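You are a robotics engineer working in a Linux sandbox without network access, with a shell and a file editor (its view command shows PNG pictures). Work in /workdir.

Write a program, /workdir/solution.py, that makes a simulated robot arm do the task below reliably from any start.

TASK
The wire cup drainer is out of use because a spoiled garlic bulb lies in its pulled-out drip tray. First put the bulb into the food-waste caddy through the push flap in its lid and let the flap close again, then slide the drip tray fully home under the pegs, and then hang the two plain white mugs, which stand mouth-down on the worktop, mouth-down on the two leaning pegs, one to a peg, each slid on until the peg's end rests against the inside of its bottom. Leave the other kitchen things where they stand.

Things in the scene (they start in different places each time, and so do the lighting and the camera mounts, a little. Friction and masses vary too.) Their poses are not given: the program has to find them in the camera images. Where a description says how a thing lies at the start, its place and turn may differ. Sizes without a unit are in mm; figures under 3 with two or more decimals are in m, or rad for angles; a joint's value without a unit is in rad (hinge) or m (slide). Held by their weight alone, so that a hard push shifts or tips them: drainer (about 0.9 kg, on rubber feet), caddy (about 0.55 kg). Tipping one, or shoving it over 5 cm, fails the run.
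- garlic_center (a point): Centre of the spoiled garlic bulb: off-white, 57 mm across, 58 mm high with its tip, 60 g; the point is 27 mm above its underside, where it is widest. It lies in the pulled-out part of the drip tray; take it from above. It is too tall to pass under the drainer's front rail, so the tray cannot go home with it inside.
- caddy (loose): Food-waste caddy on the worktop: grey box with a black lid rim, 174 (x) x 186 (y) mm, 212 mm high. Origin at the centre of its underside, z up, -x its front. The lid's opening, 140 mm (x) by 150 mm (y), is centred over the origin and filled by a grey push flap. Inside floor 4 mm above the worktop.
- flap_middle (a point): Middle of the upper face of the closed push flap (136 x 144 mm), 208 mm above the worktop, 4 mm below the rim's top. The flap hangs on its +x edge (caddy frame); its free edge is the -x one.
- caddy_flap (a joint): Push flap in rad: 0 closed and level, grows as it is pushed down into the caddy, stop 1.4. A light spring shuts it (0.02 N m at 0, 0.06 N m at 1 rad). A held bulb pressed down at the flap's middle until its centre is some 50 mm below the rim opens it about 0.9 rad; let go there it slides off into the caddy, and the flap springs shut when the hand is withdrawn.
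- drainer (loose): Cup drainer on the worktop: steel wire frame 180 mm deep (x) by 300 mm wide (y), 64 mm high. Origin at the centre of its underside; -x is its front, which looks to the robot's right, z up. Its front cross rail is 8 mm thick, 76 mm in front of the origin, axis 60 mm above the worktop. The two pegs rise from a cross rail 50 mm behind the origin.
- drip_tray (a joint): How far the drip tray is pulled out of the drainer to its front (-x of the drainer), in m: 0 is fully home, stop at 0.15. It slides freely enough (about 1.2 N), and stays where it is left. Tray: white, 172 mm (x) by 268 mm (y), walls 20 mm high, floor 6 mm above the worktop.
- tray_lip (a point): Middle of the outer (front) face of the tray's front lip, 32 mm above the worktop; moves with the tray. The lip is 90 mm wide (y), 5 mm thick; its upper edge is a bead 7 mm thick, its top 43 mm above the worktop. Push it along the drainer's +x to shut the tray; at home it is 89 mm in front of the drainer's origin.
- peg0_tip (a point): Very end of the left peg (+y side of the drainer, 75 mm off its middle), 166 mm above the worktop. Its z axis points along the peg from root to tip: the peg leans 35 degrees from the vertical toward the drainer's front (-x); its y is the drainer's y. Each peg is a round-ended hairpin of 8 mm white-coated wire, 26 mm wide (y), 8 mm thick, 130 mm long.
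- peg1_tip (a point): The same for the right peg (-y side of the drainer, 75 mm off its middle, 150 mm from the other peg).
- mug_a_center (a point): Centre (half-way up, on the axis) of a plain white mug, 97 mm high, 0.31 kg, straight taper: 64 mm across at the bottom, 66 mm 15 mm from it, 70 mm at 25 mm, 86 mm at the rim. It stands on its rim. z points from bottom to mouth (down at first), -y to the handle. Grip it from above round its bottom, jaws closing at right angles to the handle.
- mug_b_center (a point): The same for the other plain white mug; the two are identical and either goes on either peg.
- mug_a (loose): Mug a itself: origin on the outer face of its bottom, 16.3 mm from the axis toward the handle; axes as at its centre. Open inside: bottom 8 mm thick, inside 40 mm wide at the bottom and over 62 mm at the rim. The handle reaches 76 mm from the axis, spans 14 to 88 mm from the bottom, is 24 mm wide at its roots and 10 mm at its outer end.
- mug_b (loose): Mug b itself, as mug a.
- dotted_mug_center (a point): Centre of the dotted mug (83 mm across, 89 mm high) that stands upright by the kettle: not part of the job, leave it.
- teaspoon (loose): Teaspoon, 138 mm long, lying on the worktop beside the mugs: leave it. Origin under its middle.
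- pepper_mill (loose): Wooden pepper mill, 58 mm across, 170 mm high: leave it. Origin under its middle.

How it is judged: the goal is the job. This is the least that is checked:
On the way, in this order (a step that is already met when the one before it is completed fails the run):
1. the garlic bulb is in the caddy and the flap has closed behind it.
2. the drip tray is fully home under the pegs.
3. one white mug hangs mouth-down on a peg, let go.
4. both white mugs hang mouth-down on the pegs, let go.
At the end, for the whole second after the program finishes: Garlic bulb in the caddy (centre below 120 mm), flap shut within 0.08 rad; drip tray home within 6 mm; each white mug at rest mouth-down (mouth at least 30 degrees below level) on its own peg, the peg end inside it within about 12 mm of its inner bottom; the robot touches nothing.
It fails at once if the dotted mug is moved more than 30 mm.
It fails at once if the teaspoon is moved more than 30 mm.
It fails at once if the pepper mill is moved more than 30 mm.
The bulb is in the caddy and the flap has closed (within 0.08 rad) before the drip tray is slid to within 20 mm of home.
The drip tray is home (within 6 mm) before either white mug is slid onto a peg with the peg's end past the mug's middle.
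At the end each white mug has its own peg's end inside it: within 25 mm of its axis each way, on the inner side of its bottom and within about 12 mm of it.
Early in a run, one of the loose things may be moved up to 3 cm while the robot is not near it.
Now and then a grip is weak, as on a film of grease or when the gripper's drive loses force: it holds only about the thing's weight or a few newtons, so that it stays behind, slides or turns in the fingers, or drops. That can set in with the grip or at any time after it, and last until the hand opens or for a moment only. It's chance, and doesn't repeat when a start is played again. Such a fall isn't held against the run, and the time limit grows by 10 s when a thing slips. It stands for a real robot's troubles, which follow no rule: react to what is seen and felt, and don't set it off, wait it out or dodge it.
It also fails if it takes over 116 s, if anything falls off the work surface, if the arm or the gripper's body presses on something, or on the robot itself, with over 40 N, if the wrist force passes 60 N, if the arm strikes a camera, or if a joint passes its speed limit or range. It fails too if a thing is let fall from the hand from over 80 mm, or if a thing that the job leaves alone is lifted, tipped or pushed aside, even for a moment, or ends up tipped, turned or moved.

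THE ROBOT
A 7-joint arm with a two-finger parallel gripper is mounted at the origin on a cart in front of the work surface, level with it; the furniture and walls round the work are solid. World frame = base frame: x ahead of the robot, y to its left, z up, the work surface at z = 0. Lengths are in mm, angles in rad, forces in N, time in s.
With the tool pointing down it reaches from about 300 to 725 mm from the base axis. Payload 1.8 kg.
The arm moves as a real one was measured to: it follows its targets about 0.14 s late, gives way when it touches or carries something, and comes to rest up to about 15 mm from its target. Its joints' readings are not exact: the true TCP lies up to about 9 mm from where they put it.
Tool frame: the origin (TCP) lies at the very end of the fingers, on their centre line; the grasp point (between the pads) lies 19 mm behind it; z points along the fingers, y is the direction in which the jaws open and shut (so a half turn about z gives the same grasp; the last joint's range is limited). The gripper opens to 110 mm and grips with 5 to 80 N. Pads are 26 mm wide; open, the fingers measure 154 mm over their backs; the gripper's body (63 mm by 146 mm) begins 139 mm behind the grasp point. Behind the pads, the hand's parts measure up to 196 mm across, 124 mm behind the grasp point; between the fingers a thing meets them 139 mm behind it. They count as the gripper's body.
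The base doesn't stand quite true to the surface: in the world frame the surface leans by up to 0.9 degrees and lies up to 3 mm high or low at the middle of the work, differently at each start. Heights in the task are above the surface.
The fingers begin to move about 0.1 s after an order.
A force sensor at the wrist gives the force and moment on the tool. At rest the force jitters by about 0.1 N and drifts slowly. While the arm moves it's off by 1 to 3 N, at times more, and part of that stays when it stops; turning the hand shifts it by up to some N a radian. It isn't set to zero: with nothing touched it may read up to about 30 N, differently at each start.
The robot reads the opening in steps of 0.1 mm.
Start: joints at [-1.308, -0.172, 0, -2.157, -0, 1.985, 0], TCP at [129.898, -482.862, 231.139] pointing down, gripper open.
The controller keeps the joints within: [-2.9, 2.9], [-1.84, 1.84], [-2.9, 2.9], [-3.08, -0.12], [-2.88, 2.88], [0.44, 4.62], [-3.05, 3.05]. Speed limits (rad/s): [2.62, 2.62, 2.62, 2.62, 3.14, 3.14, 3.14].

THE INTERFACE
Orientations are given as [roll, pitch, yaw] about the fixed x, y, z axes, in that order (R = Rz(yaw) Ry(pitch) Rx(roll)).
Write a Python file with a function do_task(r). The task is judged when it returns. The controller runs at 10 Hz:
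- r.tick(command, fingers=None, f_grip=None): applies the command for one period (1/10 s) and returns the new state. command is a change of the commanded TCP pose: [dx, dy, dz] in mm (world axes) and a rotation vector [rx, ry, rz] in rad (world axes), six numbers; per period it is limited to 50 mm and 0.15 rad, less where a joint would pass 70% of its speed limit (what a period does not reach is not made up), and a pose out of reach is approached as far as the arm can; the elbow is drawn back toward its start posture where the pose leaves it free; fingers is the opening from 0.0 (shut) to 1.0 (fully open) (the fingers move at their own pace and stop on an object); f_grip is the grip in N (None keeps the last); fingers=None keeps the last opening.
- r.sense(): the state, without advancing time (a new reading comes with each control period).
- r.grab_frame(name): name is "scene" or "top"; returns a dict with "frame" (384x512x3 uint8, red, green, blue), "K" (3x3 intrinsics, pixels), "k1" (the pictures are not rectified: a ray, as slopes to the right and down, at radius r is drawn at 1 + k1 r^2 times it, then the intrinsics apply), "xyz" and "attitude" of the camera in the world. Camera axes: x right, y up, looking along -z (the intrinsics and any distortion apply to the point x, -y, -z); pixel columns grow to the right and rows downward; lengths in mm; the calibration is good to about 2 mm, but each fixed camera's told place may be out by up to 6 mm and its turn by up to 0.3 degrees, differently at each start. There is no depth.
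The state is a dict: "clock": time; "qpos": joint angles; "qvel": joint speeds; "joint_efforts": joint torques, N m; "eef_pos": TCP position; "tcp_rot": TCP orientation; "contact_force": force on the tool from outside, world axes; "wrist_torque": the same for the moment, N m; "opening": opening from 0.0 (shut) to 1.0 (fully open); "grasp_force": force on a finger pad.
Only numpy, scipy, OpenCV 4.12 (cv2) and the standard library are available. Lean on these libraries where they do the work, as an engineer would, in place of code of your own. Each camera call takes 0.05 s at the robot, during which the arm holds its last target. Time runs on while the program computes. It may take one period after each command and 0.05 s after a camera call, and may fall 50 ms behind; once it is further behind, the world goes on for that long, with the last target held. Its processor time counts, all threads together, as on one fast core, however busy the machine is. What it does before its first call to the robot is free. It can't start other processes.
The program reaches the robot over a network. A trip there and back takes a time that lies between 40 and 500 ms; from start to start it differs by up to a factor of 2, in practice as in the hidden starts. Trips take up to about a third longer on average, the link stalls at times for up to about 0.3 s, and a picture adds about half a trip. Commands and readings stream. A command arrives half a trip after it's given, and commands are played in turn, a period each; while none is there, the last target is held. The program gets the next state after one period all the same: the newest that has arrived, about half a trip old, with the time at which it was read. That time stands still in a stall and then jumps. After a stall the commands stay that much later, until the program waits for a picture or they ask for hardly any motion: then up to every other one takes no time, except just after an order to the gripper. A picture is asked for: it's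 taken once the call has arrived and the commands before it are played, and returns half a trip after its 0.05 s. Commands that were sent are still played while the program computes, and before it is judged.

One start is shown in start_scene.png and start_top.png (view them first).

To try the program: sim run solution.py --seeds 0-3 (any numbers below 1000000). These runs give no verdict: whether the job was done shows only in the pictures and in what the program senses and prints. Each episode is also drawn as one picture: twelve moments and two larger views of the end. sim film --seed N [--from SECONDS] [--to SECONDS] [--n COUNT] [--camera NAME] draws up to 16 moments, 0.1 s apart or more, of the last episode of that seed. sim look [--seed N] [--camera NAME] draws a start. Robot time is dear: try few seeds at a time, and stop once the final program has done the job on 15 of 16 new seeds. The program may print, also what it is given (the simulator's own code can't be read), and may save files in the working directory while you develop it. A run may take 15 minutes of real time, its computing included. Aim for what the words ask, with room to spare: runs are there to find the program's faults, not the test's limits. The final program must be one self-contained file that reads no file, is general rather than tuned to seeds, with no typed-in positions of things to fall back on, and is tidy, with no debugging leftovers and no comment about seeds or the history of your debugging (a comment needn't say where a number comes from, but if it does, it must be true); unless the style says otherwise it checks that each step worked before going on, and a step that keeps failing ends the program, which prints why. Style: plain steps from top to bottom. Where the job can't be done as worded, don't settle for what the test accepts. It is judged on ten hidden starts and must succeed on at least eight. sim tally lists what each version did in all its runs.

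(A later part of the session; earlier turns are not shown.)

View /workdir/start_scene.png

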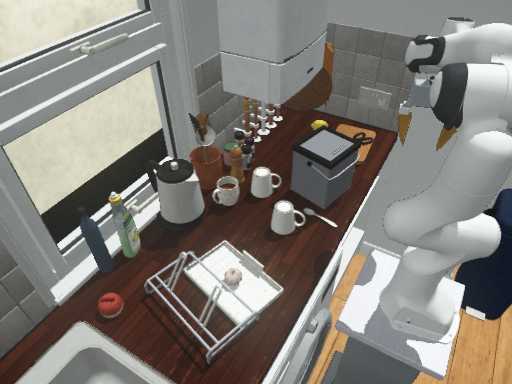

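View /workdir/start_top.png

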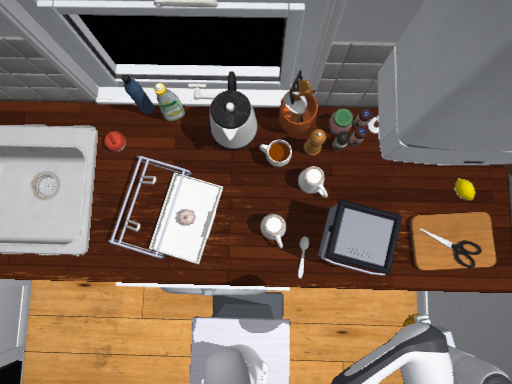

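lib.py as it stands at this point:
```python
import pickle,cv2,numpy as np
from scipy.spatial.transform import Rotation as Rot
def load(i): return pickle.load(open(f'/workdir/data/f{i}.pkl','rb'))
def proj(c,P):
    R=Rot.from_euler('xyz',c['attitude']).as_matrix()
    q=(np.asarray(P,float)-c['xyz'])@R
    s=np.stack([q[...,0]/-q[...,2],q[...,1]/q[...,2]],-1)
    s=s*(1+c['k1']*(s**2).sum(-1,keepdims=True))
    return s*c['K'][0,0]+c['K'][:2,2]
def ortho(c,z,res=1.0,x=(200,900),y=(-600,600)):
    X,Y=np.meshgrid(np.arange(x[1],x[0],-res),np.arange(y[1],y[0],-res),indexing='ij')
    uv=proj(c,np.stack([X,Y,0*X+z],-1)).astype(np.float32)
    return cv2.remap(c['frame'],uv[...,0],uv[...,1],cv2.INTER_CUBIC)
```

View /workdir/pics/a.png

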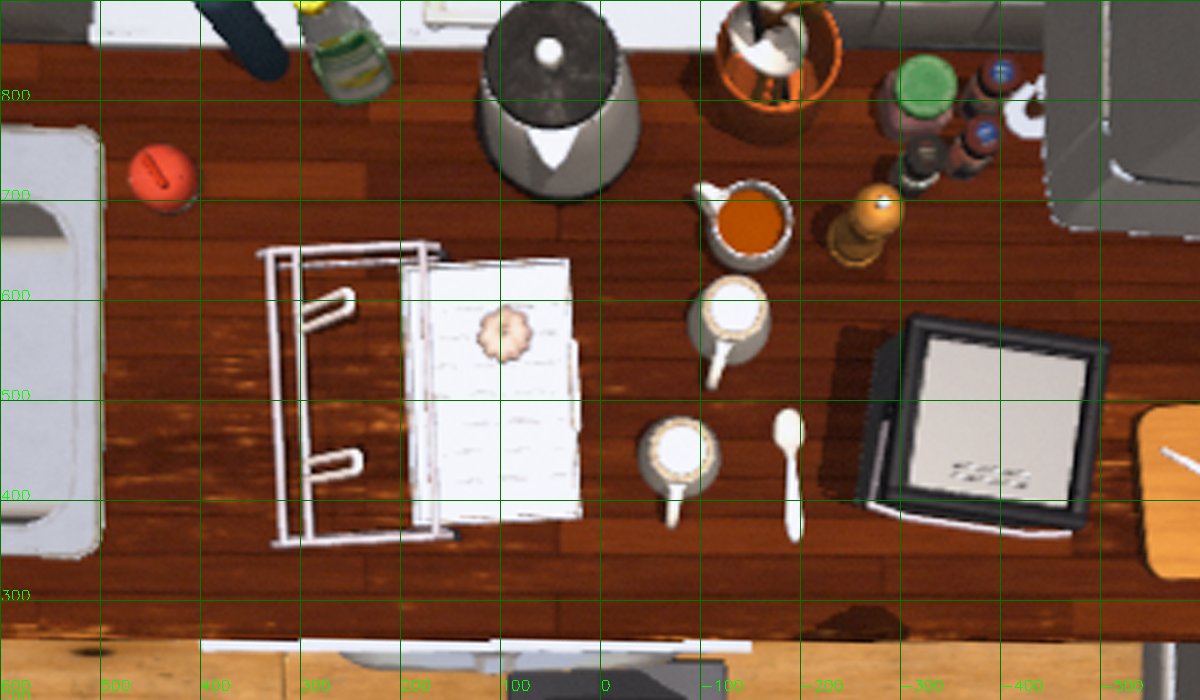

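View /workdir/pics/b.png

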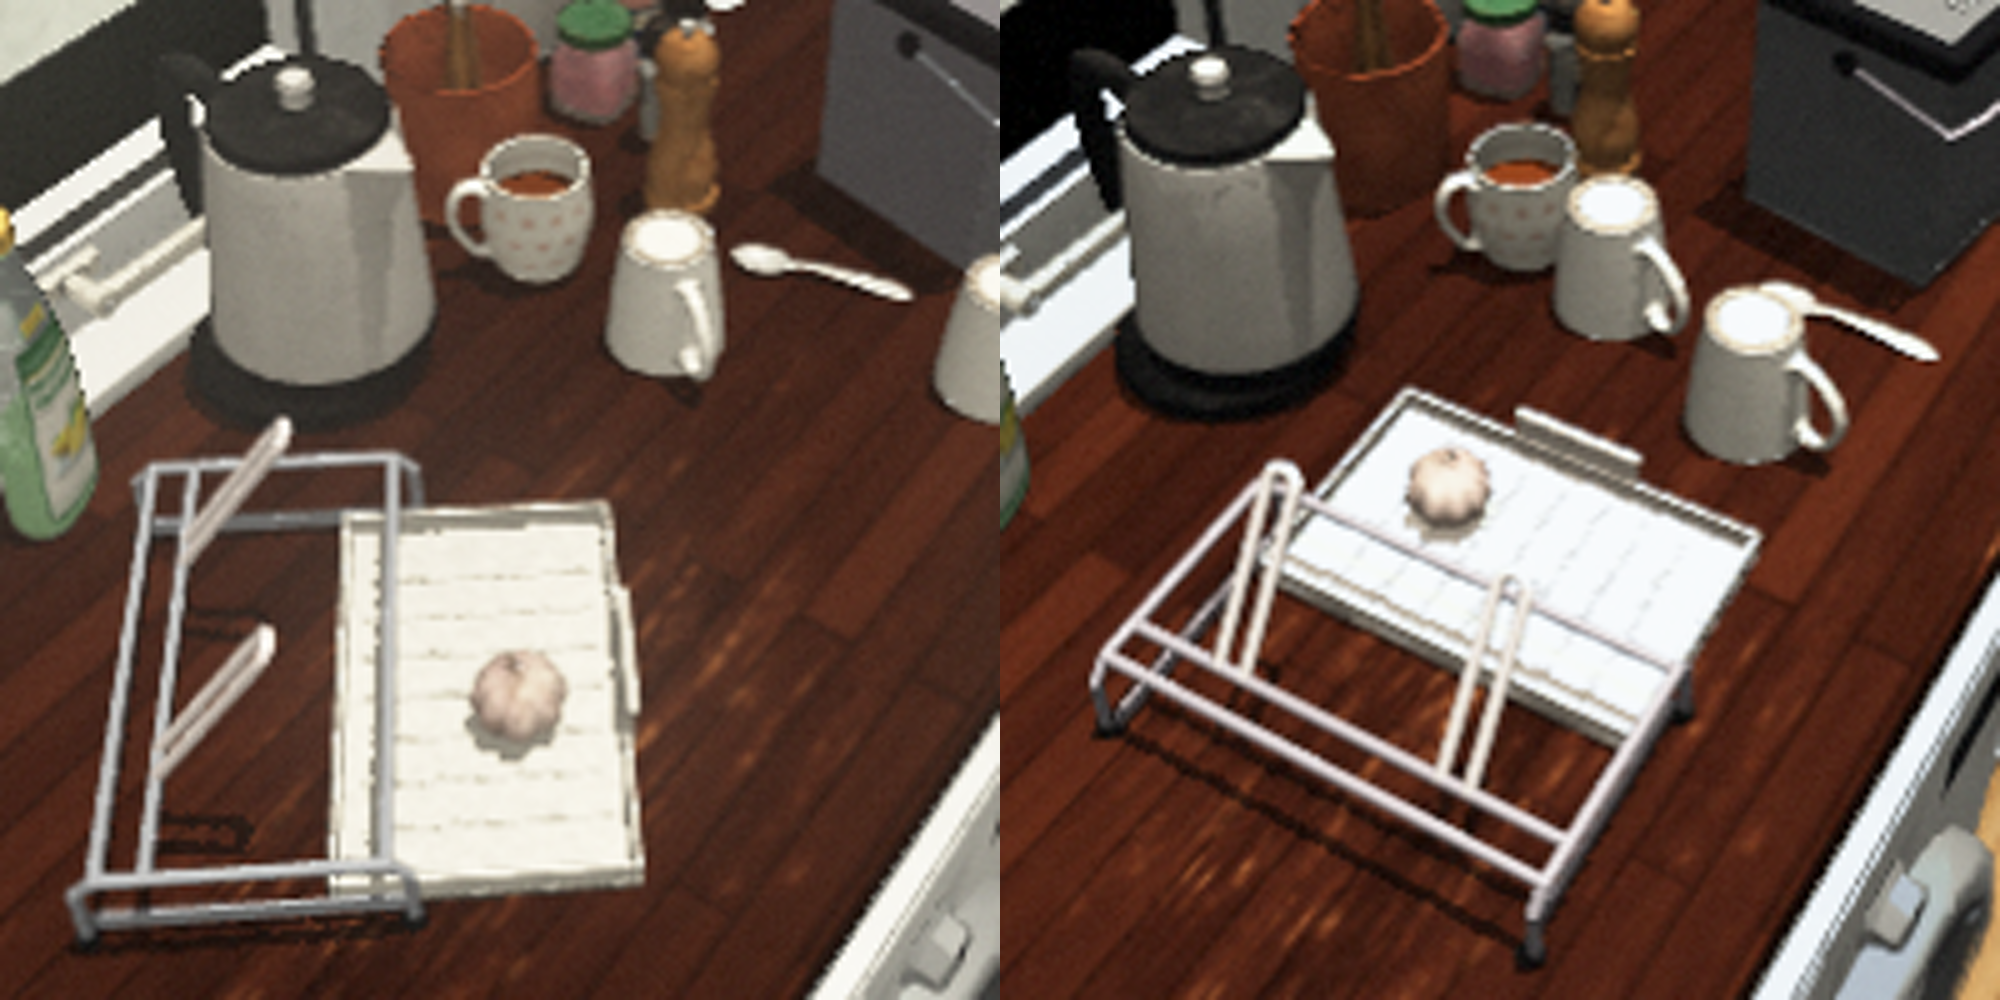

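```bash
cd /workdir; cat > probe.py <<'E'
import pickle, numpy as np
from scipy.spatial.transform import Rotation as Rot
def do_task(r):
    s=r.sense(); P=s['eef_pos'].copy(); R=Rot.from_euler('xyz',s['tcp_rot'])
    log=[]; shots=[]
    st=dict(P=P,R=R)
    def tick(p,Rn,f=None):
        s=r.tick(np.r_[p-st['P'],(Rn*st['R'].inv()).as_rotvec()],f,40)
        st['P']=p; st['R']=Rn; log.append((p,Rn.as_quat(),f,s)); return s
    def ori(yaw,tilt=0,td=None):
        td=yaw if td is None else td
        return Rot.from_rotvec(-tilt*np.array([-np.sin(td),np.cos(td),0]))*Rot.from_euler('xyz',[np.pi,0,yaw])
    def move(p,Rn,T,f=None,hold=0):
        p0=st['P'];R0=st['R'];w=(Rn*R0.inv()).as_rotvec();n=int(T*10)
        for i in range(1,n+1):
            u=(1-np.cos(np.pi*i/n))/2
            s=tick(p0+(np.array(p)-p0)*u,Rot.from_rotvec(w*u)*R0,f)
        for i in range(hold): s=tick(st['P'],st['R'],f)
        print(round(s['clock'],2),p,(s['eef_pos']-st['P']).round(1),np.degrees((Rot.from_euler('xyz',s['tcp_rot'])*Rn.inv()).as_rotvec()).round(2),s['contact_force'].round(1),s['qpos'].round(2))
    def shot():
        d={n:r.grab_frame(n) for n in ('top','scene')}; d['s']=r.sense(); shots.append(d)
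    shot()
    move([200,-450,330],ori(-1.15),.8)
    move([450,-100,300],ori(0),2,hold=8); shot()
    move([500,50,200],ori(0,.6),1.5,hold=8); shot()
    move([500,50,200],ori(0,.6),.1,0.0,hold=14); shot()
    move([480,50,200],ori(1.2,.6),2,1.0,hold=8); shot()
    move([480,200,230],ori(1.2,.6),1,hold=8); shot()
    move([450,20,130],ori(0),2,hold=8); shot()
    move([450,20,130],ori(1.2),2,hold=8); shot()
    move([450,20,30],ori(1.2),1,0.0,hold=8); shot()
    for z in (20,10,5,0,-5,-10,-15): move([450,20,z],ori(1.2),.3,hold=6)
    move([450,20,30],ori(1.2),1,hold=8)
    for x in (452,454,456,460,465,460,455,450): move([x,20,30],ori(1.2),.1,hold=6)
    pickle.dump((log,shots),open('/workdir/data/probe.pkl','wb'))
E
sim run probe.py --seeds 6; python3 - <<'E'
from lib import *
log,shots=pickle.load(open('data/probe.pkl','rb'))
T=[]
for d in shots[1:]:
  for c in ('top','scene'):
    u=proj(d[c],d['s']['eef_pos']); im=cv2.copyMakeBorder(d[c]['frame'][...,::-1],100,100,100,100,0)
    x,y=u.round().astype(int); t=cv2.resize(im[y+30:y+150,x+40:x+160],None,fx=4,fy=4,interpolation=cv2.INTER_CUBIC)
    cv2.circle(t,(242,282),3,(0,255,0),-1); T.append(t)
cv2.imwrite('pics/a.png',np.vstack([np.hstack(T[i:i+4]) for i in range(0,16,4)]))
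for p,q,f,s in log[:40]: print(round(s['clock'],2),p.round(0),s['eef_pos'].round(0),s['contact_force'].round(1))
print([(round(s['clock'],2),round(s['opening'],2),round(s['grasp_force'],1)) for p,q,f,s in log[58:78]])
E
```

View /workdir/pics/a.png

```text
seed 6: ran (41.21 s)
  peaks (forces smoothed over 0.04 s; joint_speed as a share of its limit): {'wrist_N': 17.75, 'joint_speed': 0.4}
  printed:
    1.34 [200, -450, 330] [-34.8 -18.9 -56.4] [-0.18  0.42 -4.64] [-1.3  6.3  0.9] [-1.27 -0.2   0.04 -2.08 -0.    1.88 -0.  ]
    4.14 [450, -100, 300] [-5.5  3.3 -3.4] [ 0.33  0.05 -1.01] [-3.2  5.9  0.5] [-0.55 -0.35  0.29 -2.15  0.11  1.81 -0.29]
    7.21 [500, 50, 200] [ 1.6 -3.3 -5. ] [-0.71  1.04  0.66] [-3.2  5.7  0.4] [-0.14 -0.57  0.33 -2.88  0.28  2.9  -0.07]
    9.35 [500, 50, 200] [ 1.9 -1.8 -4.2] [-0.16  0.95  0.35] [-2.8  5.8  0.3] [-0.13 -0.57  0.32 -2.88  0.28  2.91 -0.07]
    12.88 [480, 50, 200] [-2.8  3.2 -1.9] [-0.02 -0.06 -0.38] [-3.5  5.5  0.7] [ 0.54 -0.42 -0.73 -2.54  0.42  2.31 -1.63]
    15.41 [480, 200, 230] [-3.3 -2.7 -0.6] [-0.42 -0.09  1.14] [-2.8  5.6  0.7] [ 0.48 -0.4  -0.32 -2.54  0.58  2.38 -1.44]
    19.1 [450, 20, 130] [-2.1  5.3 -2.7] [ 1.03 -0.5   0.7 ] [-3.3  5.9  0.8] [-0.   -0.22  0.05 -2.49  0.04  2.28  0.01]
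    22.69 [450, 20, 130] [-2.1  2.2 -2.7] [ 0.6  -0.48 -1.09] [-3.3  5.5  0.6] [ 0.09 -0.22 -0.05 -2.49  0.    2.28 -1.14]
    25.28 [450, 20, 30] [-1.   1.3 -1.3] [-0.01  0.51 -0.72] [-3.2  5.   1.1] [ 0.09 -0.   -0.04 -2.55  0.    2.54 -1.14]
    26.89 [450, 20, 20] [-0.4  2.3  1.3] [-0.05  0.42 -0.57] [-3.   5.3  0.8] [ 0.09  0.01 -0.04 -2.55  0.    2.56 -1.14]
    27.77 [450, 20, 10] [-0.5  2.3  0.9] [-0.1   0.43 -0.53] [-3.4  5.1  0.9] [ 0.08  0.04 -0.03 -2.56  0.    2.59 -1.14]
    28.69 [450, 20, 5] [0.3 2.3 2.3] [-0.1   0.33 -0.53] [-3.8  5.2  3.2] [ 0.08  0.05 -0.03 -2.56  0.    2.6  -1.14]
    29.57 [450, 20, 0] [0.4 2.3 7.2] [-0.09  0.3  -0.54] [-4.7  5.   5.3] [ 0.08  0.05 -0.03 -2.56  0.    2.6  -1.14]
    30.49 [450, 20, -5] [ 0.4  2.3 11.9] [-0.08  0.23 -0.54] [-6.   5.   9.3] [ 0.08  0.05 -0.03 -2.56  0.    2.6  -1.14]
    31.38 [450, 20, -10] [ 0.5  2.3 16.7] [-0.08  0.16 -0.55] [-7.4  5.1 13.4] [ 0.07  0.05 -0.02 -2.56  0.    2.61 -1.14]
    32.28 [450, 20, -15] [ 0.5  2.3 21.5] [-0.07  0.09 -0.55] [-8.9  4.9 17.6] [ 0.07  0.05 -0.02 -2.56  0.    2.61 -1.14]
    34.08 [450, 20, 30] [ 2.5  2.7 -7.7] [-0.01 -0.03 -0.54] [-3.4  5.3  0.7] [ 0.07  0.01 -0.02 -2.55  0.    2.57 -1.14]
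    34.78 [452, 20, 30] [ 0.5  2.7 -7.7] [-0.01 -0.03 -0.55] [-3.3  5.4  0.6] [ 0.07  0.01 -0.02 -2.55  0.    2.57 -1.14]
    35.49 [454, 20, 30] [ 0.4  2.7 -6.4] [-0.   -0.17 -0.56] [-3.3  5.6  0.7] [ 0.07  0.01 -0.02 -2.55  0.    2.57 -1.14]
    36.19 [456, 20, 30] [-0.1  2.6 -5.3] [ 0.   -0.24 -0.58] [-3.2  5.4  0.7] [ 0.07  0.01 -0.02 -2.55  0.    2.56 -1.14]
    36.89 [460, 20, 30] [-1.   2.6 -2.8] [ 0.01 -0.4  -0.6 ] [-3.3  5.4  0.6] [ 0.07  0.01 -0.02 -2.54  0.    2.56 -1.14]
    37.59 [465, 20, 30] [-2.3  2.6  0.3] [ 0.02 -0.58 -0.63] [-3.4  5.2  0.8] [ 0.07  0.01 -0.02 -2.53  0.    2.55 -1.14]
    38.27 [460, 20, 30] [ 1.7  2.7 -0.2] [ 0.01 -0.41 -0.6 ] [-3.1  5.2  0.7] [ 0.07  0.01 -0.02 -2.53  0.    2.55 -1.14]
    38.95 [455, 20, 30] [ 4.8  2.8 -1.2] [-0.   -0.21 -0.58] [-3.1  5.3  0.5] [ 0.07  0.01 -0.02 -2.53  0.    2.55 -1.14]
    39.69 [450, 20, 30] [ 4.8  2.8 -4.2] [-0.03  0.25 -0.55] [-3.3  5.   0.8] [ 0.07  0.01 -0.02 -2.54  0.    2.55 -1.14]
seed 6 drawn, picture: /workdir/pics/film_13_6.png
1 run
0.64 [ 133. -481.  235.] [ 130. -483.  231.] [-2.5  6.3  0.6]
0.74 [ 140. -478.  246.] [ 130. -483.  231.] [-2.3  6.2  0.8]
0.84 [ 152. -473.  262.] [ 130. -483.  231.] [-2.4  6.   0.7]
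0.94 [ 165. -466.  281.] [ 131. -482.  231.] [-3.1  6.7 -0.7]
0.95 [ 178. -460.  300.] [ 131. -482.  232.] [-3.4  6.7 -0.5]
0.95 [ 190. -455.  316.] [ 131. -482.  232.] [-3.4  6.7 -0.5]
1.25 [ 197. -451.  326.] [ 158. -471.  262.] [0.9 5.2 2.3]
1.34 [ 200. -450.  330.] [ 165. -469.  274.] [-1.3  6.3  0.9]
1.44 [ 202. -448.  330.] [ 171. -465.  284.] [-3.1  6.7 -0.4]
1.55 [ 206. -441.  329.] [ 180. -459.  298.] [-1.   5.2  2.7]
1.62 [ 214. -431.  328.] [ 186. -457.  308.] [-3.9  5.2  1.7]
1.75 [ 224. -417.  327.] [ 196. -453.  322.] [-2.3  6.3  1.1]
1.85 [ 237. -399.  326.] [ 200. -452.  326.] [-2.8  6.   1.8]
1.95 [ 252. -378.  324.] [ 202. -449.  326.] [-3.6  5.8 -0.2]
2.03 [ 268. -354.  322.] [ 207. -445.  325.] [-3.4  5.2  0.4]
2.13 [ 286. -329.  320.] [ 216. -437.  324.] [-3.6  5.9  0.6]
2.24 [ 305. -302.  317.] [ 231. -422.  323.] [-3.6  4.4  0.4]
2.35 [ 325. -275.  315.] [ 248. -401.  322.] [-3.5  6.4  1. ]
2.44 [ 345. -248.  313.] [ 264. -379.  321.] [-3.8  4.6  0.7]
2.54 [ 364. -221.  310.] [ 282. -353.  320.] [-1.5  3.9  2.6]
2.65 [ 382. -196.  308.] [ 303. -323.  318.] [-3.4  4.7  3.1]
2.73 [ 398. -172.  306.] [ 318. -298.  316.] [-1.   7.3 -1.7]
2.84 [ 413. -151.  304.] [ 338. -267.  314.] [-3.7  5.3  1.3]
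2.95 [ 426. -133.  303.] [ 358. -236.  311.] [-4.8  5.6 -1.1]
3.03 [ 436. -119.  302.] [ 373. -214.  309.] [-4.6  6.4 -0.1]
3.14 [ 444. -109.  301.] [ 390. -187.  307.] [-1.8 10.   1.5]
3.23 [ 448. -102.  300.] [ 402. -166.  306.] [-2.4  7.9  2.1]
3.34 [ 450. -100.  300.] [ 414. -144.  305.] [-2.4  9.1  2. ]
3.43 [ 450. -100.  300.] [ 423. -129.  302.] [-3.4  7.4  2. ]
3.54 [ 450. -100.  300.] [ 431. -115.  299.] [-3.4  5.6 -1. ]
3.64 [ 450. -100.  300.] [ 437. -105.  297.] [-3.9  6.6  0.6]
3.73 [ 450. -100.  300.] [ 441. -100.  296.] [-2.6  6.3  0.4]
3.84 [ 450. -100.  300.] [443. -97. 296.] [-3.   5.8  0.3]
3.95 [ 450. -100.  300.] [444. -97. 296.] [-3.   6.1  0.3]
4.04 [ 450. -100.  300.] [444. -97. 296.] [-3.2  5.8  0.4]
4.14 [ 450. -100.  300.] [444. -97. 297.] [-3.2  5.9  0.5]
5.02 [451. -98. 299.] [444. -96. 297.] [-3.6  5.8  0.9]
5.11 [452. -94. 296.] [444. -96. 297.] [-3.3  5.7  0.5]
5.19 [455. -86. 290.] [445. -96. 297.] [-3.5  5.7  0.5]
5.32 [458. -75. 283.] [446. -95. 297.] [-3.2  5.6  0.3]
[(7.21, 1.0, 0.0), (7.92, 1.0, 0.0), (8.07, 1.0, 0.0), (8.16, 1.0, 0.0), (8.28, 0.68, 0.0), (8.37, 0.34, 0.0), (8.47, 0.05, 0.0), (8.57, 0.01, 0.0), (8.68, 0.0, 0.0), (8.76, 0.0, 0.0), (8.87, 0.0, 0.0), (8.97, 0.0, 0.0), (9.07, 0.0, 0.0), (9.18, 0.0, 0.0), (9.28, 0.0, 0.0), (9.35, 0.0, 0.0), (10.13, 0.0, 0.0), (10.28, 0.0, 0.0), (10.38, 0.03, 0.0), (10.47, 0.3, 0.0)]
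```

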